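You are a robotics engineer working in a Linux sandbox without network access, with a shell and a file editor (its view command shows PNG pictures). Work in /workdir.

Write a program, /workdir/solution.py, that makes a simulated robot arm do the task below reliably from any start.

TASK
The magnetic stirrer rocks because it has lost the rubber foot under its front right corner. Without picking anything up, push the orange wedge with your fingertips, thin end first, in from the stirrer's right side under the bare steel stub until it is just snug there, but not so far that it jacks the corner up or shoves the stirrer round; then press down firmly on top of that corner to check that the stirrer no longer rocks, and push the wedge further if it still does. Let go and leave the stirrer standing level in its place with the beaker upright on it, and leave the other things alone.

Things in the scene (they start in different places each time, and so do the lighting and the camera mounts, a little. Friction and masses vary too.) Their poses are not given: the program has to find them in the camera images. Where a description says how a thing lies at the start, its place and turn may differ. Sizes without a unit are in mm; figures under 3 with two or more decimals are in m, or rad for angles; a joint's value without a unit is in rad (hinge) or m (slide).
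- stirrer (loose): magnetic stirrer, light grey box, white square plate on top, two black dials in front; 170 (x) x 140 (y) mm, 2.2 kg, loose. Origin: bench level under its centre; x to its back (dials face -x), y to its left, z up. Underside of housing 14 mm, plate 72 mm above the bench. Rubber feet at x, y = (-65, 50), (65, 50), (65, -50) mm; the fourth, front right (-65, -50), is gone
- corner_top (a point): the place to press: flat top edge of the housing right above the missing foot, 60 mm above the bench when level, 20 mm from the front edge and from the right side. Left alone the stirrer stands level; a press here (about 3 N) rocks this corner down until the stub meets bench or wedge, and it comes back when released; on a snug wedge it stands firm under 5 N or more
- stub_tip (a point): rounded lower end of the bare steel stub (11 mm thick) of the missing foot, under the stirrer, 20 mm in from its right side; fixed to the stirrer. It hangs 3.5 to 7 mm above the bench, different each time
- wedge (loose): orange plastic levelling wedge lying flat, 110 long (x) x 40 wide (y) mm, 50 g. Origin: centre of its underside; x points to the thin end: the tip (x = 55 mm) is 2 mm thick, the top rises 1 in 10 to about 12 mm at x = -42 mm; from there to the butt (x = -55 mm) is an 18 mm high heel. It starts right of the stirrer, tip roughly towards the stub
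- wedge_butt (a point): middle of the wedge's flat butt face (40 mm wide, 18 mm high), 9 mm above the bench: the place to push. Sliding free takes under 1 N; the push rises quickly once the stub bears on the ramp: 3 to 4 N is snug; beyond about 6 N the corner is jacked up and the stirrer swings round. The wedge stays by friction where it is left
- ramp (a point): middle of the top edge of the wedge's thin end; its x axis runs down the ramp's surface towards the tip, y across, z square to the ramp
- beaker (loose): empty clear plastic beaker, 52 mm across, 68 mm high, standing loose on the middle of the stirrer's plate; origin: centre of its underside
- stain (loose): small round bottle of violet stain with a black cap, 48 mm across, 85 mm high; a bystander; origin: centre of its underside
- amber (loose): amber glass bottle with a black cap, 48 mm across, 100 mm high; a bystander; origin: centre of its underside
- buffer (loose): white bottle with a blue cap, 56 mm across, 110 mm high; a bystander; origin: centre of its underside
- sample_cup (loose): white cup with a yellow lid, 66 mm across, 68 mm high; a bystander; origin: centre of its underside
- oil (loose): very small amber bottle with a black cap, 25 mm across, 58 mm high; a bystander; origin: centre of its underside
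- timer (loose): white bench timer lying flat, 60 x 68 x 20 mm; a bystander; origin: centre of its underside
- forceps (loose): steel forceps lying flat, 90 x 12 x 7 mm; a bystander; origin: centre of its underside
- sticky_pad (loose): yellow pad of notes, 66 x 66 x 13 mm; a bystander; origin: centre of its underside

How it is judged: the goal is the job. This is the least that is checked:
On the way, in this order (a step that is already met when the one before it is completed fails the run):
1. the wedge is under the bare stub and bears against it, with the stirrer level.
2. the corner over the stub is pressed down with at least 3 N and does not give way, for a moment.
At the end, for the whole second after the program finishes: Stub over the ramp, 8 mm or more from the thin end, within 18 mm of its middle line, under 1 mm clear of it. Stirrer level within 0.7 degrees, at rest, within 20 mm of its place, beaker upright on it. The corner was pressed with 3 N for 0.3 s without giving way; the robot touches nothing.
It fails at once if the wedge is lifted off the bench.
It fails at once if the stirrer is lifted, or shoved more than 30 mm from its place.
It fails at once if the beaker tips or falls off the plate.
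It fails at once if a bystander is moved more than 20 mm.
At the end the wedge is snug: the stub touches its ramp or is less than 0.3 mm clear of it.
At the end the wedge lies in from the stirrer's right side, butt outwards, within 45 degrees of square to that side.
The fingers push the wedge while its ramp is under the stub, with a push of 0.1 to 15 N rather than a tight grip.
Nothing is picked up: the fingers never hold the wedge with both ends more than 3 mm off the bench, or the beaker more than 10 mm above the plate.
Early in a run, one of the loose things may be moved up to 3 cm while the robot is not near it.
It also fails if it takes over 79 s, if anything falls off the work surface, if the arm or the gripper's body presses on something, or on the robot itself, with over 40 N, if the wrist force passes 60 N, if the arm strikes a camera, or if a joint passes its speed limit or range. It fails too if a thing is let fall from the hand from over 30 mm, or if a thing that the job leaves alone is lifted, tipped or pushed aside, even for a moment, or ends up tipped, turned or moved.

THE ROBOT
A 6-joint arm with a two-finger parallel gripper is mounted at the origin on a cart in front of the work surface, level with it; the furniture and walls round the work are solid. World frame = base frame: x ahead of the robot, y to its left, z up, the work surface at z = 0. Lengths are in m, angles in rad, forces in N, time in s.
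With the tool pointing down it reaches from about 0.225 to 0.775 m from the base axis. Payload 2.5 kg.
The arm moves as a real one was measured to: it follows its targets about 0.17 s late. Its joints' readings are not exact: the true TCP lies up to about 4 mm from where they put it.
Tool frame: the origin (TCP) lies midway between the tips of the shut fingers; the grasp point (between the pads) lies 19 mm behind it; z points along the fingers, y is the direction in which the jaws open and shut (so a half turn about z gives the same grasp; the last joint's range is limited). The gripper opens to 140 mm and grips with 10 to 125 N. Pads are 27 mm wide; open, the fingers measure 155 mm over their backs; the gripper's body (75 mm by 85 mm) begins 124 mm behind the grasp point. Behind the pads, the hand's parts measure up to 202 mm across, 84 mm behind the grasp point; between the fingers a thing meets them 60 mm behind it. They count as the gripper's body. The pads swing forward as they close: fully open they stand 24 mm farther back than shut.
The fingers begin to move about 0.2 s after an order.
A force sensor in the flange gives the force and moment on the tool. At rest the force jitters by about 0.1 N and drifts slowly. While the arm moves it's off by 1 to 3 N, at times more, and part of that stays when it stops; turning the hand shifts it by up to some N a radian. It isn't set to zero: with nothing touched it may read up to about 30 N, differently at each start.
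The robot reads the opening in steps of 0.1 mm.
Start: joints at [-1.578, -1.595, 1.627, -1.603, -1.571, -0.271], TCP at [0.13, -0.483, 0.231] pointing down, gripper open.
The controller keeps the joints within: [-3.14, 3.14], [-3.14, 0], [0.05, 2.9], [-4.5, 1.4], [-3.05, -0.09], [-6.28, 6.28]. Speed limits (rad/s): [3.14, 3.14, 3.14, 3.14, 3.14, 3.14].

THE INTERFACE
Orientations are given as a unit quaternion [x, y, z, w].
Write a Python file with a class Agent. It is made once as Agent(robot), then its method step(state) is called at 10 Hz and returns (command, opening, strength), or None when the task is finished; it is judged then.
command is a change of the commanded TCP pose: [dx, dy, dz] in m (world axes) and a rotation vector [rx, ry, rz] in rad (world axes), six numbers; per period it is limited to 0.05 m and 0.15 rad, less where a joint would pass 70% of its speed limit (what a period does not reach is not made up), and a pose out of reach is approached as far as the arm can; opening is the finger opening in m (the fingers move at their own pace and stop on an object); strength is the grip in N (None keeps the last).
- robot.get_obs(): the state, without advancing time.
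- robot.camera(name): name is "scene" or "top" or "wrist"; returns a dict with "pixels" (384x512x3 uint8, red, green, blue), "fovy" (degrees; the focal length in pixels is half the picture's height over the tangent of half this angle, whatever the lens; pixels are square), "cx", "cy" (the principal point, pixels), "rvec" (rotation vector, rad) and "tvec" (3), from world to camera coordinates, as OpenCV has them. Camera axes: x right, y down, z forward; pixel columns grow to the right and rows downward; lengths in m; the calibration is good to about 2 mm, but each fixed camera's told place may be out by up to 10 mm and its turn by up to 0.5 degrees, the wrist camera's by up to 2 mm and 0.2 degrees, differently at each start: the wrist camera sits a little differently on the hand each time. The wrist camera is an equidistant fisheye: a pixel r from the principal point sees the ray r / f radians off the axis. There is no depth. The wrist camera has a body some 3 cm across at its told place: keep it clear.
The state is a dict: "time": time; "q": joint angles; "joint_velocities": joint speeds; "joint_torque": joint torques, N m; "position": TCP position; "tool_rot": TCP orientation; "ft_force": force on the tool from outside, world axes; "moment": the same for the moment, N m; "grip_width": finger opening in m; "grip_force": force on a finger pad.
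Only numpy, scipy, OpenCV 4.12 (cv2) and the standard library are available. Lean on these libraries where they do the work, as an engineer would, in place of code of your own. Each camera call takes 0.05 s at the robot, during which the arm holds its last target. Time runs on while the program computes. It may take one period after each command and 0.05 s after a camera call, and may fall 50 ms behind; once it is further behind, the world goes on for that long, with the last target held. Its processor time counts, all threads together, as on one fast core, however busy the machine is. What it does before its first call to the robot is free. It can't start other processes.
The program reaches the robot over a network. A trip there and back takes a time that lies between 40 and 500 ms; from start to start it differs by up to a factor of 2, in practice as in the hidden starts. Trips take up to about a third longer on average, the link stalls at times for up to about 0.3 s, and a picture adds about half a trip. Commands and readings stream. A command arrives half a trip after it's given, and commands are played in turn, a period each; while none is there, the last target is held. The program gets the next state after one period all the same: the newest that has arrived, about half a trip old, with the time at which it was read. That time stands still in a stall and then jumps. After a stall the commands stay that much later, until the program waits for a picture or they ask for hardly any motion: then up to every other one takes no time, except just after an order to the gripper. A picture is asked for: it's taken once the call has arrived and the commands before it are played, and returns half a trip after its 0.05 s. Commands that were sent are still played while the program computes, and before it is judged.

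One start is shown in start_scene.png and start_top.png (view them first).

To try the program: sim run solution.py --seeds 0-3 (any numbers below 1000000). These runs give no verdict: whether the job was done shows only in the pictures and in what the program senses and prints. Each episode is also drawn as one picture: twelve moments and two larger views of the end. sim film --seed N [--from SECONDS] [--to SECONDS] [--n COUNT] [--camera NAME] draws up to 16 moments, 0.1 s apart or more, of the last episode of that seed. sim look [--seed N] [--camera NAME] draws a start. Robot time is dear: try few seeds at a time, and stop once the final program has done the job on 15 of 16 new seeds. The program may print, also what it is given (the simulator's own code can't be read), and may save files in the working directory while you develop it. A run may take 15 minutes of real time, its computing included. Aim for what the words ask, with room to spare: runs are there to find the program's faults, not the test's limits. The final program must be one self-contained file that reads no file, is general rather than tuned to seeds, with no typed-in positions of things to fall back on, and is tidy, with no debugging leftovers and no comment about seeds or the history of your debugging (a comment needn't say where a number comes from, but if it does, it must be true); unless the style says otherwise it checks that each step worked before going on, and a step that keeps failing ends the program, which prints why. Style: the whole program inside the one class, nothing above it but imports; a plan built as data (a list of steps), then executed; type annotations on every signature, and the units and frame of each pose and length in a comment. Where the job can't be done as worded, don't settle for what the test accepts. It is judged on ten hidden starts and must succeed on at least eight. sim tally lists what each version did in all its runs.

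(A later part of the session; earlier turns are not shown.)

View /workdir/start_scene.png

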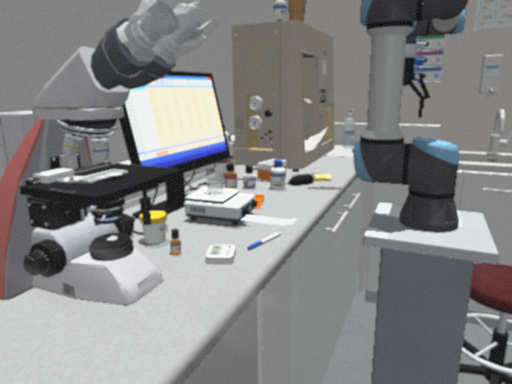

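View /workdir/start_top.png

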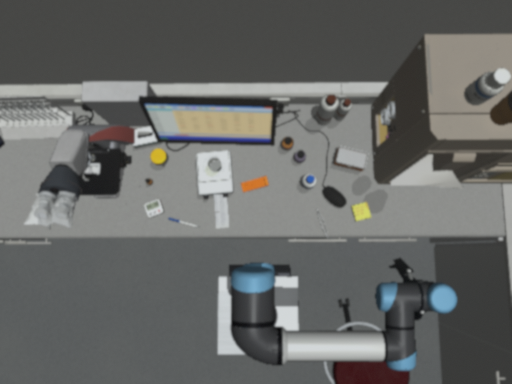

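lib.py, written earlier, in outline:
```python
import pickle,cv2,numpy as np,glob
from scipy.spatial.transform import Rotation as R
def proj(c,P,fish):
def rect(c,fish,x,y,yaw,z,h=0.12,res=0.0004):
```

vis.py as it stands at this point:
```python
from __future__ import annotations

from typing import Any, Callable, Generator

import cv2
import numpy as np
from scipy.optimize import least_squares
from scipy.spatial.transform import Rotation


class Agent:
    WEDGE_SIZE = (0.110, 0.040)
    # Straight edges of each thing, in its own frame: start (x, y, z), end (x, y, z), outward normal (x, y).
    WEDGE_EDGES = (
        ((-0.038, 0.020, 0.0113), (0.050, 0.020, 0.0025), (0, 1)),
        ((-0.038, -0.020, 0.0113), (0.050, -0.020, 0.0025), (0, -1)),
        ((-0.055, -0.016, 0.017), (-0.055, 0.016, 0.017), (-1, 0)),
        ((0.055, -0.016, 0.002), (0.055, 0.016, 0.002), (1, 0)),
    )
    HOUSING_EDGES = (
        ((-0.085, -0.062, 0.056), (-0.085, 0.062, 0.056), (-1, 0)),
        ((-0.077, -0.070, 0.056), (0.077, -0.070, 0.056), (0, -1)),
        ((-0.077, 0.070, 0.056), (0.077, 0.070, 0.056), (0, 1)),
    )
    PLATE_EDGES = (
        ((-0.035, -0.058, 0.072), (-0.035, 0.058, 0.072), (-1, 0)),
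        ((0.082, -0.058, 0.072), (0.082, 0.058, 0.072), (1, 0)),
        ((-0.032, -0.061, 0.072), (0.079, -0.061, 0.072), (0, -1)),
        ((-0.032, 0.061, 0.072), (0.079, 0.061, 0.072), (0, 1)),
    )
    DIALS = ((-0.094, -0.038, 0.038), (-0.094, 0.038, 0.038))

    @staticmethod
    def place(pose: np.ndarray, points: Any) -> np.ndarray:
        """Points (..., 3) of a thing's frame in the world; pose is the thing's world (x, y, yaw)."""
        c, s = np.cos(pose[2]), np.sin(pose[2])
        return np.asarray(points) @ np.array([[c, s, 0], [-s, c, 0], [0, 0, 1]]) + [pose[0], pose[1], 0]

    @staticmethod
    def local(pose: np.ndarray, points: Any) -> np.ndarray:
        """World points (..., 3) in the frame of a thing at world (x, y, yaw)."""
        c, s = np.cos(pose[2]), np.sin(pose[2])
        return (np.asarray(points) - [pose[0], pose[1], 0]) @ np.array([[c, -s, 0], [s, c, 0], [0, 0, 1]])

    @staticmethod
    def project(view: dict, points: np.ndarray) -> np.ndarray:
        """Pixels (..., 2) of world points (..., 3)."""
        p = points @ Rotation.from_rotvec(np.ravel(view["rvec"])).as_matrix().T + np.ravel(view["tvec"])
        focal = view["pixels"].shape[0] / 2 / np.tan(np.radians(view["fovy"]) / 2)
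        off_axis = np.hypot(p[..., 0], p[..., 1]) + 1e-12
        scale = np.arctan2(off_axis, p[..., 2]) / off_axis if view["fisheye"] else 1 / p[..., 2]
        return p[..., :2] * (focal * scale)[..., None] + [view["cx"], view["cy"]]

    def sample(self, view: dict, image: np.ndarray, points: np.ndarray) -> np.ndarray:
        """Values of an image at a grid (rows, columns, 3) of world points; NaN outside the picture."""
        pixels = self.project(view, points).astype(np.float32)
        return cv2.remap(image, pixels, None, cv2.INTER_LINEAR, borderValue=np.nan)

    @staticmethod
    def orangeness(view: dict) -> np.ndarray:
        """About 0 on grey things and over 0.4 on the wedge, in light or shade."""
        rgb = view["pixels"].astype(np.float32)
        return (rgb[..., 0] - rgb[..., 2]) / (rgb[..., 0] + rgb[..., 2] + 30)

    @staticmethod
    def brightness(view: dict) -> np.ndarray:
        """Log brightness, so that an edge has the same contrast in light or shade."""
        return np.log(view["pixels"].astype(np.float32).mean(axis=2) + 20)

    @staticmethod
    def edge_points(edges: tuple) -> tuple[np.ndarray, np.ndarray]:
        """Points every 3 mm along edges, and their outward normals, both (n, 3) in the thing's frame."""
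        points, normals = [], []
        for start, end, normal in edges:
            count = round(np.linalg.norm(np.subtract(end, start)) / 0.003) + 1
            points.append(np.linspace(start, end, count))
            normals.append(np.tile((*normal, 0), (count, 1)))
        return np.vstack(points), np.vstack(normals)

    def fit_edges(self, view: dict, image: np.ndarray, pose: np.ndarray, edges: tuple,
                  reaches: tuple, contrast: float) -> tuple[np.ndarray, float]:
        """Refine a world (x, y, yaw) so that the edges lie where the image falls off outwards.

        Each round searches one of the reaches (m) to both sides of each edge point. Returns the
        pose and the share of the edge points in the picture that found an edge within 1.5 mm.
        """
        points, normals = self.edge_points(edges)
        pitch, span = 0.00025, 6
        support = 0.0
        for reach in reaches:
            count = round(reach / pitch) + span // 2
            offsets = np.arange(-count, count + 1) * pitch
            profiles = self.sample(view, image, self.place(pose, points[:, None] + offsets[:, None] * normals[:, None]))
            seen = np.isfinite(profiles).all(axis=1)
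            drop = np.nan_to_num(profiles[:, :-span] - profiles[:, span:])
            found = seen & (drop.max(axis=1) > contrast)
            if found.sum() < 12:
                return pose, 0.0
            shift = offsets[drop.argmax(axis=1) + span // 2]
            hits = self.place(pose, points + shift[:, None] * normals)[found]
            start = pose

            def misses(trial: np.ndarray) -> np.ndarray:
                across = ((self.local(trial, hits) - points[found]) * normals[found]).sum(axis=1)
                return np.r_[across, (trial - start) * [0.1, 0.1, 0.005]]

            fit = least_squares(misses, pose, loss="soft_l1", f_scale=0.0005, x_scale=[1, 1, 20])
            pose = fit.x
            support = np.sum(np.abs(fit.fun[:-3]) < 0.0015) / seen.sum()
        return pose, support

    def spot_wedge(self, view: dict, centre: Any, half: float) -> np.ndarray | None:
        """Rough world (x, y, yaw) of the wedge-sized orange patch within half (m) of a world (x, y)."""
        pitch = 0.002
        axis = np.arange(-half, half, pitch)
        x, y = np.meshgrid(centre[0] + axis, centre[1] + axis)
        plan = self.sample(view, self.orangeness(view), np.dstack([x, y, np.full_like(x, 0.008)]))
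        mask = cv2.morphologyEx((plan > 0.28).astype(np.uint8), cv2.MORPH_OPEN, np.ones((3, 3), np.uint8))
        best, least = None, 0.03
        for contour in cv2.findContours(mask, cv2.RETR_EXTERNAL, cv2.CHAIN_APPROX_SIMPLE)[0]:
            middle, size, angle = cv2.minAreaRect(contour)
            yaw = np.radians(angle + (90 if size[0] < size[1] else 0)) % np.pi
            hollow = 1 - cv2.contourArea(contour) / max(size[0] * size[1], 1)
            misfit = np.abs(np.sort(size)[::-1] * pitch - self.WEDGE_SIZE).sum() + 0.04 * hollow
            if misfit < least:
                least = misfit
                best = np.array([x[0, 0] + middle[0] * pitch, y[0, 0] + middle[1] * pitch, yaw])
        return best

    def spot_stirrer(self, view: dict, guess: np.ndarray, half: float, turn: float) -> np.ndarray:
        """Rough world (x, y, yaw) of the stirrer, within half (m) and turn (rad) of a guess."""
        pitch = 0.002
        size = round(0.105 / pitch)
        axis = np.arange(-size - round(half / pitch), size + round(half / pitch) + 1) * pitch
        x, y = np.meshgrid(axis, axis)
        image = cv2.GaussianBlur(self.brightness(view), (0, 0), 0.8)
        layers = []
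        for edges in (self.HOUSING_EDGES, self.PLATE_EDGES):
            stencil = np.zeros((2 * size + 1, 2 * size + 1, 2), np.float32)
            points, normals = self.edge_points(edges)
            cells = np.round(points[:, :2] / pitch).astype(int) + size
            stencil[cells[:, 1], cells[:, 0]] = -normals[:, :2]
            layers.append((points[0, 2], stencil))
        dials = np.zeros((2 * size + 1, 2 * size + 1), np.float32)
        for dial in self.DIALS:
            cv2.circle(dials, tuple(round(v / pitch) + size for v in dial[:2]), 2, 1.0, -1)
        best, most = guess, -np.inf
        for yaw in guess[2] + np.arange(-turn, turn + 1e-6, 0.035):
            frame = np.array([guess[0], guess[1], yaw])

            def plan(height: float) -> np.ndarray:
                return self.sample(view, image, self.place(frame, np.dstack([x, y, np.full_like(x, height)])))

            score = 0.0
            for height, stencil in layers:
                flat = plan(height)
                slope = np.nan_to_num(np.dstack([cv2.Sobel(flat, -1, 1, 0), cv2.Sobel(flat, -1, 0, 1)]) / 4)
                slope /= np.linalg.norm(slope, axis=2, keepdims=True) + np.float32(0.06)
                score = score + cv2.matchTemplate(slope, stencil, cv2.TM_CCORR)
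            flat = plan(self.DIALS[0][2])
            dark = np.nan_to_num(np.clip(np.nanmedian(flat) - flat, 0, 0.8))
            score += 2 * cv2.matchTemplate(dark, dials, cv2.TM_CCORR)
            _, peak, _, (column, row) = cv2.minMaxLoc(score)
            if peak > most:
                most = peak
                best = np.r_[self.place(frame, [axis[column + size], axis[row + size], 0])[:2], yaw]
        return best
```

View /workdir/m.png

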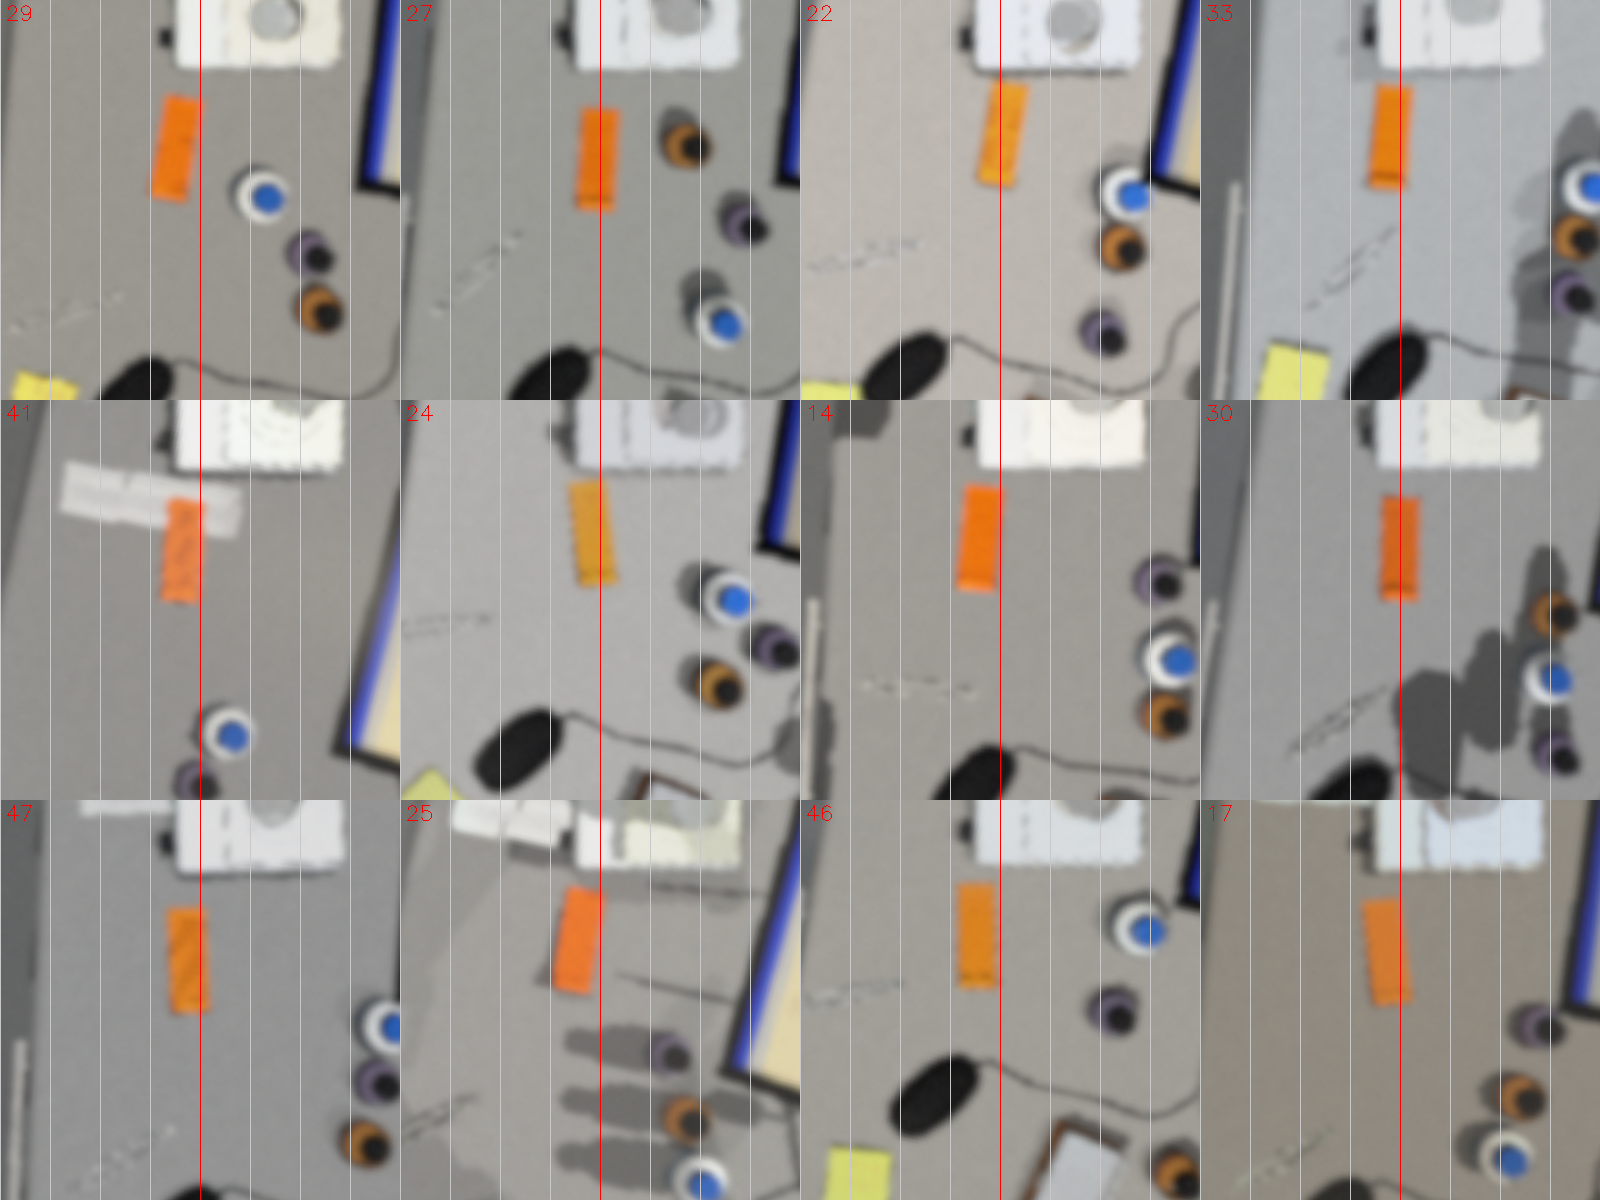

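```bash
cd /workdir; cat > solution.py <<'E'
from typing import Any, Generator

import cv2
import numpy as np
from scipy.optimize import least_squares
from scipy.spatial.transform import Rotation


class Agent:
    """Pushes the wedge under the stirrer's bare stub until snug, then presses the corner to test it.

    Units everywhere: m, rad, N, s. A "pose" is (x, y, yaw) on the bench in the world frame.
    The hand always points down; its yaw is the world heading of the tool's x axis, which is the
    direction in which it pushes and the side on which the wrist camera sits.
    """

    # A motion yields one command per period; a step of the plan returns None, or why it failed.
    Motion = Generator[np.ndarray, None, Any]

    PERIOD = 0.1  # s
    TRIES = 3  # failures of one step that end the program
    DEADLINE = 74.0  # s, leaves time to let go

    # Wedge: m, wedge frame. An edge is (start, end, outward normal).
    WEDGE_SIZE = (0.110, 0.040)
    TIP_X, BUTT_X, HEEL_X = 0.055, -0.055, -0.040
    WEDGE_EDGES = (
        ((-0.038, 0.020, 0.0113), (0.050, 0.020, 0.0025), (0, 1, 0)),
        ((-0.038, -0.020, 0.0113), (0.050, -0.020, 0.0025), (0, -1, 0)),
        ((-0.055, -0.016, 0.017), (-0.055, 0.016, 0.017), (-1, 0, 0)),
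        ((0.055, -0.016, 0.002), (0.055, 0.016, 0.002), (1, 0, 0)),
    )

    # Stirrer: m, stirrer frame.
    STIRRER_HALF = (0.085, 0.070)
    CORNER = (-0.065, -0.050, 0.060)  # the place to press, right above the stub
    HOUSING_EDGES = (
        ((-0.085, -0.062, 0.056), (-0.085, 0.062, 0.056), (-1, 0, 0)),
        ((-0.077, -0.070, 0.056), (0.077, -0.070, 0.056), (0, -1, 0)),
        ((-0.077, 0.070, 0.056), (0.077, 0.070, 0.056), (0, 1, 0)),
    )
    PLATE_EDGES = (
        ((-0.035, -0.058, 0.072), (-0.035, 0.058, 0.072), (-1, 0, 0)),
        ((0.082, -0.058, 0.072), (0.082, 0.058, 0.072), (1, 0, 0)),
        ((-0.032, -0.061, 0.072), (0.079, -0.061, 0.072), (0, -1, 0)),
        ((-0.032, 0.061, 0.072), (0.079, 0.061, 0.072), (0, 1, 0)),
    )
    DIALS = ((-0.094, -0.038, 0.038), (-0.094, 0.038, 0.038))

    # Hand: m, tool frame.
    PAD_WIDTH = 0.027
    LEVER = 0.34  # from the fingertips to the point that the sensor's moment is about
    LOOK_OPENING = 0.090  # the wedge shows between the fingers
    STRADDLE_OPENING = 0.054  # clears the wedge on both sides
    FENCE_OPENING = 0.0408  # guides the wedge without gripping it
    PUSH_OPENING = 0.014  # two fingertips side by side on the butt keep the wedge straight
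    STRENGTH = 20.0  # N

    # TCP heights: m, world frame.
    SURVEY_Z, OVER_STIRRER_Z, OVER_WEDGE_Z, PUSH_Z, FENCE_Z = 0.190, 0.088, 0.034, 0.008, 0.0055

    STANDOFF = 0.008  # m, from the fingers to the butt when not pushing
    AIM_TOLERANCE = 0.005  # m, from the stub to the wedge's middle line
    DEEPEST = 0.066  # m, from the thin end: even the highest stub bears on the ramp before this
    BEARING_PUSH, SNUG_PUSH = 1.0, 3.0  # N
    SNUG_TRAVEL = 0.0085  # m, most travel once the stub bears, so a slippery wedge cannot jack it
    PRESS_FORCE = 7.0  # N
    MOST_GIVE = 0.0003  # m, most that a firm corner sinks while the press rises by 4 N

    def __init__(self, robot: Any) -> None:
        self.robot = robot
        # (name, action, the step to go back to if it fails; None if nothing can mend it)
        self.plan = [
            ("find the wedge", self.find_wedge, "find the wedge"),
            ("survey", self.survey, "survey"),
            ("aim the wedge", self.aim_wedge, "survey"),
            ("get behind the wedge", self.get_behind_wedge, "aim the wedge"),
            ("slide the wedge up to the stub", self.slide_to_stub, "survey"),
            ("push until snug", self.push_snug, None),
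            ("press the corner", self.press_corner, "push until snug"),
            ("check the stirrer", self.check_stirrer, None),
        ]
        self.state = robot.get_obs()
        self.target = np.array(self.state["position"], float)  # commanded TCP position, m, world
        tool_x = Rotation.from_quat(self.state["tool_rot"]).apply([1, 0, 0])
        self.yaw = float(np.arctan2(tool_x[1], tool_x[0]))  # commanded yaw, rad, world
        self.opening = self.LOOK_OPENING  # m
        self.wedge = np.zeros(3)  # pose, set by find_wedge
        self.stirrer = np.zeros(3)  # pose, set by survey
        self.free_moment = np.zeros(3)  # N m, world axes, with nothing touched
        self.at_butt = False
        self.pushes = 0
        self.corner_clear = self.CORNER[2] + 0.0055  # m, world z that is surely above the corner
        self.program = self.execute()

    # ---------------------------------------------------------------- running the plan

    def step(self, state: dict) -> tuple[np.ndarray, float, float] | None:
        self.state = state
        command = next(self.program, None)
        return None if command is None else (command, self.opening, self.STRENGTH)

    def execute(self) -> Motion:
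        """Run the plan until it ends or time runs out, then take the hand away."""
        for command in self.run_plan():
            yield command
            if self.state["time"] > self.DEADLINE:
                print("Stopped: out of time.")
                break
        yield from self.leave_butt()
        yield from self.rise(self.OVER_STIRRER_Z)
        yield from self.wait(0.3)

    def run_plan(self) -> Motion:
        names = [name for name, _, _ in self.plan]
        failures = dict.fromkeys(names, 0)
        index = 0
        while index < len(self.plan):
            name, action, fallback = self.plan[index]
            fault = yield from action()
            if fault is None:
                index += 1
                continue
            failures[name] += 1
            if fallback is None or failures[name] >= self.TRIES:
                print(f"Stopped at '{name}': {fault}.")
                return
            print(f"'{name}': {fault}; going back to '{fallback}'.")
            index = names.index(fallback)
        print("Done: the wedge is snug and the corner stands firm.")

    # ---------------------------------------------------------------- the steps

    def find_wedge(self) -> Motion:
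        """Look for the wedge from above, anywhere in reach in front of the robot."""
        view = yield from self.look("top", pause=0.0)
        wedge = self.spot_wedge(view, centre=(0.4, 0.0), half=0.45)
        if wedge is None:
            return "no wedge in the top picture"
        self.wedge = wedge
        return None

    def survey(self) -> Motion:
        """Measure the wedge and the stirrer with the wrist camera, from over the thin end."""
        yield from self.leave_butt()
        yield from self.rise(self.SURVEY_Z)
        self.opening = self.LOOK_OPENING
        yield from self.move(self.place(self.wedge, [0.050, 0, self.SURVEY_Z]), self.wedge[2], speed=0.25)
        view = yield from self.look("wrist")
        # The stirrer stands beyond the thin end, with the stub roughly on the wedge's line.
        guess = np.r_[self.place(self.wedge, [0.145, self.CORNER[0], 0])[:2], self.wedge[2] - np.pi / 2]
        stirrer = self.measure_stirrer(view, guess, half=0.08, turn=0.42)
        if stirrer is None:
            return "the stirrer was not recognised"
        self.stirrer = stirrer
        return None if self.track_wedge(view) else "the wedge was not recognised"

    def aim_wedge(self) -> Motion:
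        """Point the wedge at the stub: set a fingertip to each side of its heel and turn the hand."""
        if abs(self.stub_on_wedge()[1]) <= self.AIM_TOLERANCE:
            return None
        self.opening = self.STRADDLE_OPENING
        yield from self.move(self.place(self.wedge, [self.HEEL_X, 0, self.OVER_WEDGE_Z]), self.wedge[2])
        if not self.track_wedge((yield from self.look("wrist"))):
            return "lost sight of the wedge"
        yield from self.move(self.place(self.wedge, [self.HEEL_X, 0, self.OVER_WEDGE_Z]), self.wedge[2])
        yield from self.move(self.place(self.wedge, [self.HEEL_X, 0, self.FENCE_Z]), speed=0.04)
        yield from self.wait(0.2)
        self.opening = self.FENCE_OPENING
        yield from self.wait(0.4)
        to_stub = self.place(self.stirrer, self.CORNER) - self.target
        yaw = np.arctan2(to_stub[1], to_stub[0])
        slack = (self.FENCE_OPENING - self.WEDGE_SIZE[1]) / self.PAD_WIDTH  # rad, the wedge trails the hand
        yield from self.move(self.target, yaw + np.sign(yaw - self.yaw) * slack, turn_rate=0.25)
        yield from self.wait(0.2)
        self.opening = self.STRADDLE_OPENING
        yield from self.wait(0.4)
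        yield from self.rise(self.OVER_WEDGE_Z)
        self.wedge = np.r_[self.place(np.r_[self.target[:2], yaw], [-self.HEEL_X, 0, 0])[:2], yaw]
        return None

    def get_behind_wedge(self) -> Motion:
        """Check the aim from close by, lower the fingertips behind the butt and zero the sensor."""
        self.opening = self.PUSH_OPENING
        yield from self.move(self.behind_butt(self.STANDOFF, self.OVER_WEDGE_Z), self.wedge[2])
        if not self.track_wedge((yield from self.look("wrist"))):
            return "lost sight of the wedge"
        miss = abs(self.stub_on_wedge()[1])
        if miss > 1.5 * self.AIM_TOLERANCE:
            return f"the wedge points {miss * 1000:.0f} mm past the stub"
        yield from self.move(self.behind_butt(self.STANDOFF, self.OVER_WEDGE_Z), self.wedge[2])
        yield from self.lower_to_butt()
        return None

    def slide_to_stub(self) -> Motion:
        """Slide the wedge until its thin end is just under the stub, and look again at both."""
        depth = self.TIP_X - self.stub_on_wedge()[0]  # m, how far the stub is up the ramp
        yield from self.push(max(0.003 - depth, 0.0) + self.STANDOFF, 2.0, speed=0.02, lead=0.012)
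        view = yield from self.look("wrist")
        if not self.track_wedge(view):
            return "lost sight of the wedge"
        stirrer = self.measure_stirrer(view, self.stirrer, half=0.04, turn=0.07)
        if stirrer is None or np.linalg.norm(stirrer[:2] - self.stirrer[:2]) > 0.008:
            return "the stirrer is not where it was"
        miss = abs(self.stub_on_wedge()[1])
        if miss > 2 * self.AIM_TOLERANCE:
            return f"the wedge has strayed {miss * 1000:.0f} mm from the stub"
        return None

    def push_snug(self) -> Motion:
        """Push until the stub bears, then on to the snug force; a little harder at each repeat."""
        if not self.at_butt:
            self.opening = self.PUSH_OPENING
            yield from self.move(self.behind_butt(self.STANDOFF, self.OVER_STIRRER_Z), self.wedge[2])
            yield from self.lower_to_butt()
        room = self.DEEPEST - self.TIP_X + self.local(self.wedge, self.place(self.stirrer, self.CORNER))[0]
        room += self.butt_gap()
        if not (yield from self.push(room, self.BEARING_PUSH, speed=0.005, lead=0.003)):
            return "the wedge went all the way in without meeting the stub"
        travel = self.SNUG_TRAVEL if self.pushes == 0 else self.SNUG_TRAVEL / 2
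        travel -= (self.target - self.state["position"]) @ self.heading()
        yield from self.push(travel, self.SNUG_PUSH + 0.5 * self.pushes, speed=0.0025, lead=0.0013)
        yield from self.settle()
        force = self.push_force()
        self.pushes += 1
        print(f"Pushed with {force:.1f} N; the stub is {(self.TIP_X - self.stub_on_wedge()[0]) * 1000:.0f} mm up the ramp.")
        yield from self.leave_butt()
        return None if force > self.BEARING_PUSH else "the wedge does not bear against the stub"

    def press_corner(self) -> Motion:
        """Press over the stub with the shut fingers and measure how far the corner gives."""
        self.opening = 0.0
        yield from self.rise(self.OVER_STIRRER_Z)
        x, y, _ = self.place(self.stirrer, self.CORNER)
        yield from self.move([x, y, self.OVER_STIRRER_Z], self.stirrer[2] + np.pi / 2)
        yield from self.move([x, y, self.corner_clear], speed=0.04)
        yield from self.settle()
        trace = [self.height_and_load()]  # (TCP height in m, upward force reading in N)
        for _ in range(4):
            yield from self.wait(self.PERIOD)
            trace.append(self.height_and_load())

        def load() -> float:
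            """Press in N, against the readings of a little earlier, because the sensor wanders."""
            trace.append(self.height_and_load())
            heights, loads = np.transpose(trace)
            before = loads[heights >= min(heights[-1] + 0.0015, heights[4] - 0.00005)][-15:]
            return loads[-1] - np.median(before if len(before) else loads[:5])

        down = np.array([0.0, 0.0, -1.0])
        if not (yield from self.creep(down, self.corner_clear - self.CORNER[2] + 0.008, load, 2.5, 0.0015, 0.0007)):
            return "the fingers found no corner to press"
        yield from self.creep(down, 0.003, load, self.PRESS_FORCE - 1, 0.0007, 0.00045)
        held = []
        for _ in range(14):
            yield from self.wait(self.PERIOD)
            held.append(load())
        force = float(np.median(held[-6:]))
        heights, loads = np.transpose(trace)
        loads += held[-1] - loads[-1]
        give = self.height_at_load(heights, loads, 1.2) - self.height_at_load(heights, loads, 5.2)
        self.corner_clear = heights[-1] + 0.004
        yield from self.move([x, y, self.corner_clear], speed=0.008)
        yield from self.rise(self.OVER_STIRRER_Z)
        print(f"Pressed with {force:.1f} N; the corner gave {give * 1000:.2f} mm.")
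        return None if force > 5 and give < self.MOST_GIVE else "the corner still rocks"

    def check_stirrer(self) -> Motion:
        """See that the stirrer has stayed in its place."""
        yield from self.rise(self.OVER_STIRRER_Z + 0.05)
        stirrer = self.measure_stirrer((yield from self.look("wrist")), self.stirrer, half=0.04, turn=0.14)
        if stirrer is None:
            return "the stirrer was not recognised"
        shift = np.linalg.norm(stirrer[:2] - self.stirrer[:2])
        return None if shift < 0.010 else f"the stirrer has shifted {shift * 1000:.0f} mm"

    # ---------------------------------------------------------------- motion and touch

    def wait(self, seconds: float) -> Motion:
        for _ in range(round(seconds / self.PERIOD)):
            yield np.zeros(6)

    def settle(self) -> Motion:
        """Wait until the readings, which come late, show the arm at rest on its target."""
        for _ in range(20):
            before = self.state
            yield from self.wait(self.PERIOD)
            fresh = self.state["time"] > before["time"] + self.PERIOD / 2
            still = np.linalg.norm(self.state["position"] - before["position"]) < 0.00005
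            if fresh and still and np.linalg.norm(self.state["position"] - self.target) < 0.001:
                return

    def command(self, shift: np.ndarray, turn: float = 0.0) -> np.ndarray:
        """Book a shift (m, world) and a turn (rad, about world z) of the target; return the command."""
        self.target = self.target + shift
        self.yaw += turn
        return np.r_[shift, 0.0, 0.0, turn]

    def move(self, goal: Any, yaw: float | None = None, speed: float = 0.1, turn_rate: float = 1.0) -> Motion:
        """Ease along a line to a TCP position (m, world) at a mean speed (m/s) and turn rate (rad/s)."""
        shift = np.asarray(goal) - self.target
        turn = 0.0 if yaw is None else yaw - self.yaw
        periods = int(np.ceil(max(np.linalg.norm(shift) / speed, abs(turn) / turn_rate) / self.PERIOD)) + 1
        u = np.linspace(0, 1, periods + 1)
        for share in np.diff(u * u * (3 - 2 * u)):
            yield self.command(share * shift, share * turn)

    def rise(self, height: float) -> Motion:
        """Go straight up to a height (m, world), unless already there or above."""
        if self.target[2] < height - 0.001:
            yield from self.move(np.r_[self.target[:2], height])

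    def creep(self, direction: np.ndarray, distance: float, gauge: Any, limit: float,
              speed: float, lead: float) -> Motion:
        """Advance up to a distance (m) along a world direction; True once gauge() reaches the limit (N).

        The target is never more than lead (m) ahead of the newest reading, which bounds the
        overshoot however late the readings are.
        """
        end = self.target @ direction + distance
        idle = 0
        while gauge() < limit:
            left = end - self.target @ direction
            ahead = (self.target - self.state["position"]) @ direction
            advance = max(min(speed * self.PERIOD, lead - ahead, left), 0.0)
            idle = idle + 1 if advance < 0.000005 else 0
            if idle > 15 or (left < 0.000005 and ahead < lead / 2):
                return False
            yield self.command(direction * advance)
        return True

    def heading(self) -> np.ndarray:
        """Unit vector of the push, world frame."""
        return np.array([np.cos(self.yaw), np.sin(self.yaw), 0.0])

    def push_force(self) -> float:
        """Push at the fingertips in N, from the moment, which is far steadier than the force reading."""
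        across = np.cross([0.0, 0.0, 1.0], self.heading())
        return float((self.state["moment"] - self.free_moment) @ across / self.LEVER)

    def push(self, distance: float, limit: float, speed: float, lead: float) -> Motion:
        """Creep along the heading, as creep() does, and carry the wedge's pose along with the fingers."""
        reached = yield from self.creep(self.heading(), distance, self.push_force, limit, speed, lead)
        self.wedge = self.wedge + self.heading() * max(-self.butt_gap(), 0.0)
        return reached

    def behind_butt(self, gap: float, height: float) -> np.ndarray:
        """TCP position (m, world) that leaves a gap (m) between the fingers and the butt."""
        return self.place(self.wedge, [self.BUTT_X - self.PAD_WIDTH / 2 - gap, 0, height])

    def butt_gap(self) -> float:
        """From the commanded fingers to the butt, m along the heading."""
        return float((self.behind_butt(0.0, 0.0) - self.target) @ self.heading())

    def lower_to_butt(self) -> Motion:
        """Come down just behind the butt and zero the moment there."""
        yield from self.move(self.behind_butt(self.STANDOFF, self.PUSH_Z), speed=0.05)
        yield from self.settle()
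        moments = []
        for _ in range(4):
            yield from self.wait(self.PERIOD)
            moments.append(self.state["moment"])
        self.free_moment = np.mean(moments, axis=0)
        self.at_butt = True

    def leave_butt(self) -> Motion:
        """Back away from the butt, so that the fingers cannot drag it up."""
        if self.at_butt:
            self.at_butt = False
            yield from self.move(self.target - self.heading() * self.STANDOFF, speed=0.02)

    def height_and_load(self) -> tuple[float, float]:
        """TCP height (m, world) and the upward force reading (N)."""
        return self.state["position"][2], self.state["ft_force"][2]

    @staticmethod
    def height_at_load(heights: np.ndarray, loads: np.ndarray, level: float) -> float:
        """Height (m) at which the load last rose through a level (N) on the way to its peak."""
        below = np.flatnonzero(loads[:loads.argmax()] < level)
        pair = slice(below[-1], below[-1] + 2) if len(below) else slice(0, 1)
        return float(np.interp(level, loads[pair], heights[pair]))

    # ---------------------------------------------------------------- geometry

    @staticmethod
    def place(pose: np.ndarray, points: Any) -> np.ndarray:
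        """Points (..., 3), m, from the frame of a thing at a pose into the world frame."""
        return np.asarray(points) @ Rotation.from_euler("z", pose[2]).as_matrix().T + [pose[0], pose[1], 0]

    @staticmethod
    def local(pose: np.ndarray, points: Any) -> np.ndarray:
        """Points (..., 3), m, from the world frame into the frame of a thing at a pose."""
        return (np.asarray(points) - [pose[0], pose[1], 0]) @ Rotation.from_euler("z", pose[2]).as_matrix()

    def stub_on_wedge(self) -> np.ndarray:
        """The stub's (x, y), m, in the wedge frame."""
        return self.local(self.wedge, self.place(self.stirrer, self.CORNER))[:2]

    @staticmethod
    def edge_points(edges: tuple) -> tuple[np.ndarray, np.ndarray]:
        """Points (m) every 3 mm along edges and their outward normals, both (n, 3) in the thing's frame."""
        points, normals = [], []
        for start, end, normal in edges:
            count = round(np.linalg.norm(np.subtract(end, start)) / 0.003) + 1
            points.append(np.linspace(start, end, count))
            normals.append(np.tile(normal, (count, 1)))
        return np.vstack(points), np.vstack(normals)

    # ---------------------------------------------------------------- vision

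    def look(self, camera: str, pause: float = 0.3) -> Motion:
        """Take a picture after a pause (s) in which the arm catches up with its target."""
        yield from self.wait(pause)
        view = dict(self.robot.camera(camera), fisheye=camera == "wrist")
        view["turn"] = Rotation.from_rotvec(np.ravel(view["rvec"])).as_matrix()  # world to camera
        return view

    @staticmethod
    def sample(view: dict, image: np.ndarray, points: np.ndarray) -> np.ndarray:
        """Values of an image at a grid (rows, columns, 3) of world points (m); NaN outside the picture."""
        p = points @ view["turn"].T + np.ravel(view["tvec"])
        focal = image.shape[0] / 2 / np.tan(np.radians(view["fovy"]) / 2)
        off_axis = np.hypot(p[..., 0], p[..., 1]) + 1e-12
        scale = np.arctan2(off_axis, p[..., 2]) / off_axis if view["fisheye"] else 1 / p[..., 2]
        pixels = p[..., :2] * (focal * scale)[..., None] + [view["cx"], view["cy"]]
        return cv2.remap(image, pixels.astype(np.float32), None, cv2.INTER_LINEAR, borderValue=np.nan)

    @staticmethod
    def orangeness(view: dict) -> np.ndarray:
        """Near 0 on grey things and high on the wedge, in light or shade."""
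        rgb = view["pixels"].astype(np.float32)
        return (rgb[..., 0] - rgb[..., 2]) / (rgb[..., 0] + rgb[..., 2] + 30)

    @staticmethod
    def brightness(view: dict) -> np.ndarray:
        """Log brightness, so that an edge has the same contrast in light or shade."""
        return np.log(view["pixels"].astype(np.float32).mean(axis=2) + 20)

    def fit_edges(self, view: dict, image: np.ndarray, pose: np.ndarray, points: np.ndarray,
                  normals: np.ndarray, reaches: tuple, contrast: float) -> tuple[np.ndarray, float]:
        """Refine a pose so that a thing's edge points lie where the image falls off outwards.

        Each round searches one of the reaches (m) to both sides of every point. Returns the pose
        and the share of the points in the picture that have an edge within 1.5 mm.
        """
        pitch, span = 0.00025, 6  # m between samples; samples over which the fall is taken
        support = 0.0
        for reach in reaches:
            count = round(reach / pitch) + span // 2
            offsets = np.arange(-count, count + 1) * pitch
            lines = points[:, None] + offsets[:, None] * normals[:, None]
            profiles = self.sample(view, image, self.place(pose, lines))
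            seen = np.isfinite(profiles).all(axis=1)
            fall = np.nan_to_num(profiles[:, :-span] - profiles[:, span:])
            found = seen & (fall.max(axis=1) > contrast)
            if found.sum() < 12:
                return pose, 0.0
            hits = self.place(pose, lines[np.arange(len(lines)), fall.argmax(axis=1) + span // 2])[found]
            start = pose

            def misses(trial: np.ndarray) -> np.ndarray:
                across = ((self.local(trial, hits) - points[found]) * normals[found]).sum(axis=1)
                return np.r_[across, (trial - start) * [0.1, 0.1, 0.005]]

            fit = least_squares(misses, start, loss="soft_l1", f_scale=0.0005, x_scale=[1, 1, 20])
            pose = fit.x
            support = np.sum(np.abs(fit.fun[:-3]) < 0.0015) / seen.sum()
        return pose, support

    def spot_wedge(self, view: dict, centre: Any, half: float) -> np.ndarray | None:
        """Rough pose of the wedge-shaped orange patch within half (m) of a world (x, y).

        The thin end is the one towards the robot's left, as the wedge lies right of the stirrer.
        """
        pitch = 0.002  # m per cell of the plan view
        axis = np.arange(-half, half, pitch)
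        x, y = np.meshgrid(centre[0] + axis, centre[1] + axis)
        plan = self.sample(view, self.orangeness(view), np.dstack([x, y, np.full_like(x, 0.008)]))
        best, least = None, 0.035  # m, misfit of the outline
        for level in (0.2, 0.3, 0.4):
            mask = cv2.morphologyEx((plan > level).astype(np.uint8), cv2.MORPH_OPEN, np.ones((3, 3), np.uint8))
            for contour in cv2.findContours(mask, cv2.RETR_EXTERNAL, cv2.CHAIN_APPROX_SIMPLE)[0]:
                middle, size, angle = cv2.minAreaRect(contour)
                hollow = 1 - cv2.contourArea(contour) / max(size[0] * size[1], 1)
                misfit = np.abs(np.sort(size)[::-1] * pitch - self.WEDGE_SIZE).sum() + 0.04 * hollow
                if misfit < least:
                    yaw = np.radians(angle + (90 if size[0] < size[1] else 0)) % np.pi
                    best = np.array([x[0, 0] + middle[0] * pitch, y[0, 0] + middle[1] * pitch, yaw])
                    least = misfit
        return best

    def track_wedge(self, view: dict) -> bool:
        """Update the wedge's pose from a wrist picture, by the edges that the stirrer does not hide."""
        image = self.orangeness(view)
        eye = -view["turn"].T @ np.ravel(view["tvec"])  # m, world
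        points, normals = self.edge_points(self.WEDGE_EDGES)
        for pose in (self.spot_wedge(view, self.wedge, half=0.12), self.wedge):
            if pose is None:
                continue
            for reaches in ((0.010, 0.005), (0.004, 0.002)):
                world = self.place(pose, points)
                at_top = world + (eye - world) * (self.CORNER[2] - world[:, 2:]) / (eye[2] - world[:, 2:])
                outside = [(np.abs(self.local(self.stirrer, p)[:, :2]) - self.STIRRER_HALF).max(axis=1)
                           for p in (world, at_top)]
                shown = np.minimum(*outside) > 0.006
                if shown.sum() < 20:
                    return False
                pose, support = self.fit_edges(view, image, pose, points[shown], normals[shown], reaches, 0.08)
            if support > 0.6:
                self.wedge = pose
                return True
        return False

    def spot_stirrer(self, view: dict, guess: np.ndarray, half: float, turn: float) -> np.ndarray:
        """Rough pose of the stirrer within half (m) and turn (rad) of a guess, by its edges and dials."""
        pitch = 0.002  # m per cell of the plan view
        size = round(0.105 / pitch)
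        axis = np.arange(-size - round(half / pitch), size + round(half / pitch) + 1) * pitch
        x, y = np.meshgrid(axis, axis)
        image = cv2.GaussianBlur(self.brightness(view), (0, 0), 0.8)
        layers = []
        for edges in (self.HOUSING_EDGES, self.PLATE_EDGES):
            points, normals = self.edge_points(edges)
            cells = np.round(points[:, :2] / pitch).astype(int) + size
            stencil = np.zeros((2 * size + 1, 2 * size + 1, 2), np.float32)
            stencil[cells[:, 1], cells[:, 0]] = -normals[:, :2]
            layers.append((points[0, 2], stencil))
        dials = np.zeros((2 * size + 1, 2 * size + 1), np.float32)
        for dial in self.DIALS:
            cv2.circle(dials, tuple(round(v / pitch) + size for v in dial[:2]), 2, 1.0, -1)

        def plan(frame: np.ndarray, height: float) -> np.ndarray:
            return self.sample(view, image, self.place(frame, np.dstack([x, y, np.full_like(x, height)])))

        best, most = guess, -np.inf
        for yaw in guess[2] + np.arange(-turn, turn + 1e-6, 0.035):
            frame = np.array([guess[0], guess[1], yaw])
            flat = plan(frame, self.DIALS[0][2])
            dark = np.nan_to_num(np.clip(np.median(image[:image.shape[0] // 2]) - flat, 0, 0.8))
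            score = 2 * cv2.matchTemplate(dark, dials, cv2.TM_CCORR)
            for height, stencil in layers:
                flat = plan(frame, height)
                slope = np.nan_to_num(np.dstack([cv2.Sobel(flat, -1, 1, 0), cv2.Sobel(flat, -1, 0, 1)]) / 4)
                slope /= np.linalg.norm(slope, axis=2, keepdims=True) + np.float32(0.06)
                score += cv2.matchTemplate(slope, stencil, cv2.TM_CCORR)
            _, peak, _, (column, row) = cv2.minMaxLoc(score)
            if peak > most:
                best = np.r_[self.place(frame, [axis[column + size], axis[row + size], 0])[:2], yaw]
                most = peak
        return best

    def measure_stirrer(self, view: dict, guess: np.ndarray, half: float, turn: float) -> np.ndarray | None:
        """Pose of the stirrer within half (m) and turn (rad) of a guess; None if its edges are not there."""
        points, normals = self.edge_points(self.HOUSING_EDGES + self.PLATE_EDGES)
        pose, support = self.fit_edges(view, self.brightness(view), self.spot_stirrer(view, guess, half, turn),
                                       points, normals, (0.004, 0.003, 0.002, 0.002), 0.04)
        return pose if support > 0.4 else None
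E
cat > devtail.py <<'E'

Base=Agent
class Agent(Base):
    def __init__(s,r):
        s.log=[];s.pics=[];s.tag=''
        super().__init__(r)
        def wrap(n,a):
            def f():
                s.tag=n; t=s.state['time']; r=yield from a()
                print('  [%.1f-%.1f] %s stub_on_wedge'%(t,s.state['time'],n),np.round(s.stub_on_wedge()*1e3,1),'w',np.round(s.wedge,4),'S',np.round(s.stirrer,4)); return r
            return f
        s.plan=[(n,wrap(n,a),b) for n,a,b in s.plan]
    def look(s,*a,**k):
        v=yield from super().look(*a,**k); s.pics.append((s.tag,v,s.wedge.copy(),s.stirrer.copy())); return v
    def step(s,st):
        import pickle
        c=super().step(st); s.log.append((s.tag,st,s.target.copy(),s.yaw,s.push_force()))
        if c is None:
            n='/workdir/d/r_%d.pkl'%int(abs(s.log[0][1]['ft_force'][0])*1e4); pickle.dump((s.log,s.pics),open(n,'wb')); print(n)
        return c
E
cat solution.py devtail.py > dev.py; sim run dev.py --seeds 31,29
```

```text
seed 31: ran (41.42 s, 0.38 s of it while the program computed)
  peaks (forces smoothed over 0.04 s; joint_speed as a share of its limit): {'wrist_N': 9.44, 'joint_speed': 0.26}
  printed:
      [0.0-0.0] find the wedge stub_on_wedge [154.2 526.4] w [ 0.4826 -0.0182  1.9138] S [0. 0. 0.]
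      [0.0-3.9] survey stub_on_wedge [108.5 -35. ] w [ 0.4697 -0.017   1.9015] S [0.525  0.1555 0.1394]
      [3.9-11.0] aim the wedge stub_on_wedge [113.4   0. ] w [ 0.4794 -0.0158  1.6755] S [0.525  0.1555 0.1394]
      [11.0-14.3] get behind the wedge stub_on_wedge [113.2   1.2] w [ 0.4808 -0.0155  1.6764] S [0.525  0.1555 0.1394]
      [14.3-18.2] slide the wedge up to the stub stub_on_wedge [50.7  1.3] w [0.4742 0.0467 1.6755] S [0.525  0.1555 0.1394]
    Pushed with 3.3 N; the stub is 36 mm up the ramp.
      [18.2-27.5] push until snug stub_on_wedge [19.2  1.3] w [0.4709 0.078  1.6755] S [0.525  0.1555 0.1394]
    Pressed with 8.8 N; the corner gave 0.14 mm.
      [27.5-38.2] press the corner stub_on_wedge [19.2  1.3] w [0.4709 0.078  1.6755] S [0.525  0.1555 0.1394]
      [38.2-39.2] check the stirrer stub_on_wedge [19.2  1.3] w [0.4709 0.078  1.6755] S [0.525  0.1555 0.1394]
    Done: the wedge is snug and the corner stands firm.
    /workdir/d/r_60958.pkl
seed 29: ran (34.59 s, 0.69 s of it while the program computed)
  peaks (forces smoothed over 0.04 s; joint_speed as a share of its limit): {'wrist_N': 10.41, 'joint_speed': 0.25}
  printed:
      [0.0-0.0] find the wedge stub_on_wedge [-47.1 546.3] w [ 0.4832 -0.0419  1.4995] S [0. 0. 0.]
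      [0.0-3.6] survey stub_on_wedge [104.1   4.9] w [ 0.4887 -0.04    1.4877] S [0.552  0.1206 0.1037]
      [3.6-3.6] aim the wedge stub_on_wedge [104.1   4.9] w [ 0.4887 -0.04    1.4877] S [0.552  0.1206 0.1037]
      [3.6-9.7] get behind the wedge stub_on_wedge [104.8   6.3] w [ 0.4896 -0.0408  1.4832] S [0.552  0.1206 0.1037]
      [9.7-13.2] slide the wedge up to the stub stub_on_wedge [52.6  6.2] w [0.4942 0.0112 1.4856] S [0.552  0.1206 0.1037]
    Pushed with 3.2 N; the stub is 19 mm up the ramp.
      [13.2-19.5] push until snug stub_on_wedge [36.4  6.2] w [0.4956 0.0274 1.4856] S [0.552  0.1206 0.1037]
    Pressed with 9.7 N; the corner gave 0.12 mm.
      [19.5-31.2] press the corner stub_on_wedge [36.4  6.2] w [0.4956 0.0274 1.4856] S [0.552  0.1206 0.1037]
      [31.2-32.2] check the stirrer stub_on_wedge [36.4  6.2] w [0.4956 0.0274 1.4856] S [0.552  0.1206 0.1037]
    Done: the wedge is snug and the corner stands firm.
    /workdir/d/r_43523.pkl
seed 29 drawn, picture: /workdir/pics/film_6_29.png
seed 31 drawn, picture: /workdir/pics/film_6_31.png
2 run
```

View /workdir/pics/film_6_29.png

```bash
cd /workdir; cat > v9.py <<'E'
from lib import *
import sys
rows=[];ser=[]
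for f in sys.argv[1:]:
    log,pics=pickle.load(open(f'd/r_{f}.pkl','rb'))
    ims=[v['pixels'][:300,80:440,::-1] for t,v,w,S in pics if v['fisheye']][-5:]
    ims+=[ims[0]*0]*(5-len(ims)); rows.append(np.hstack(ims))
    L=[l for l in log if l[0].startswith(('slide','push'))]; t=[l[1]['time'] for l in L]
    ser.append((f+' push N',t,[l[4] for l in L]))
    L=[l for l in log if l[0].startswith(('press'))]; t=[l[1]['time'] for l in L]
    ser.append((f+' press F',t,[l[1]['ft_force']-L[0][1]['ft_force'] for l in L]))
    L=[l for l in log if l[0].startswith(('push'))]
    h=np.array([np.cos(L[0][3]),np.sin(L[0][3]),0]); x=np.array([l[1]['position']@h for l in L])*1e3; F=np.array([l[4] for l in L]); k=F.argmax()
    print(f,'mm before peak at 0.5,1,2 N',[round(x[k]-x[np.flatnonzero(F[:k]<q)[-1]],1) for q in(.5,1,2) if (F[:k]<q).any()],'peak %.2f free %.2f'%(F[k],np.median(F[:10])),'contact z %.1f'%(min(l[1]['position'][2] for l in log if l[0].startswith('press'))*1e3))
cv2.imwrite('m.png',np.vstack(rows)); plot(ser,'m2.png',H=180)
E
python3 v9.py 60958 43523
```

View /workdir/m.png

View /workdir/m2.png

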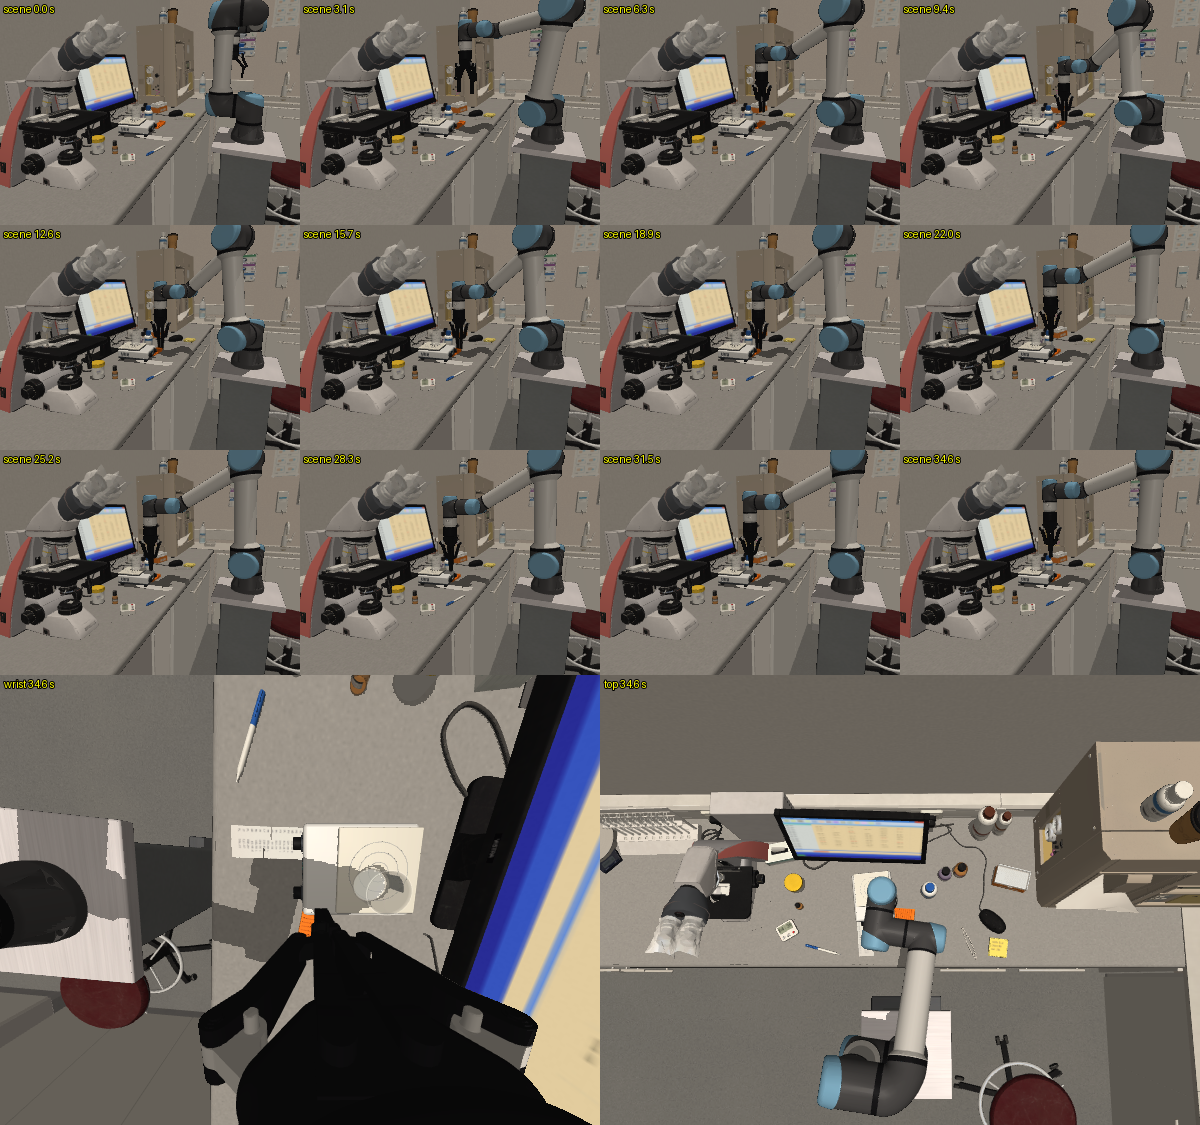

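```text
60958 mm before peak at 0.5,1,2 N [np.float64(8.1), np.float64(6.7), np.float64(3.4)] peak 3.32 free 0.14 contact z 8.0
43523 mm before peak at 0.5,1,2 N [np.float64(7.7), np.float64(6.4), np.float64(3.2)] peak 3.35 free 0.14 contact z 8.0
```

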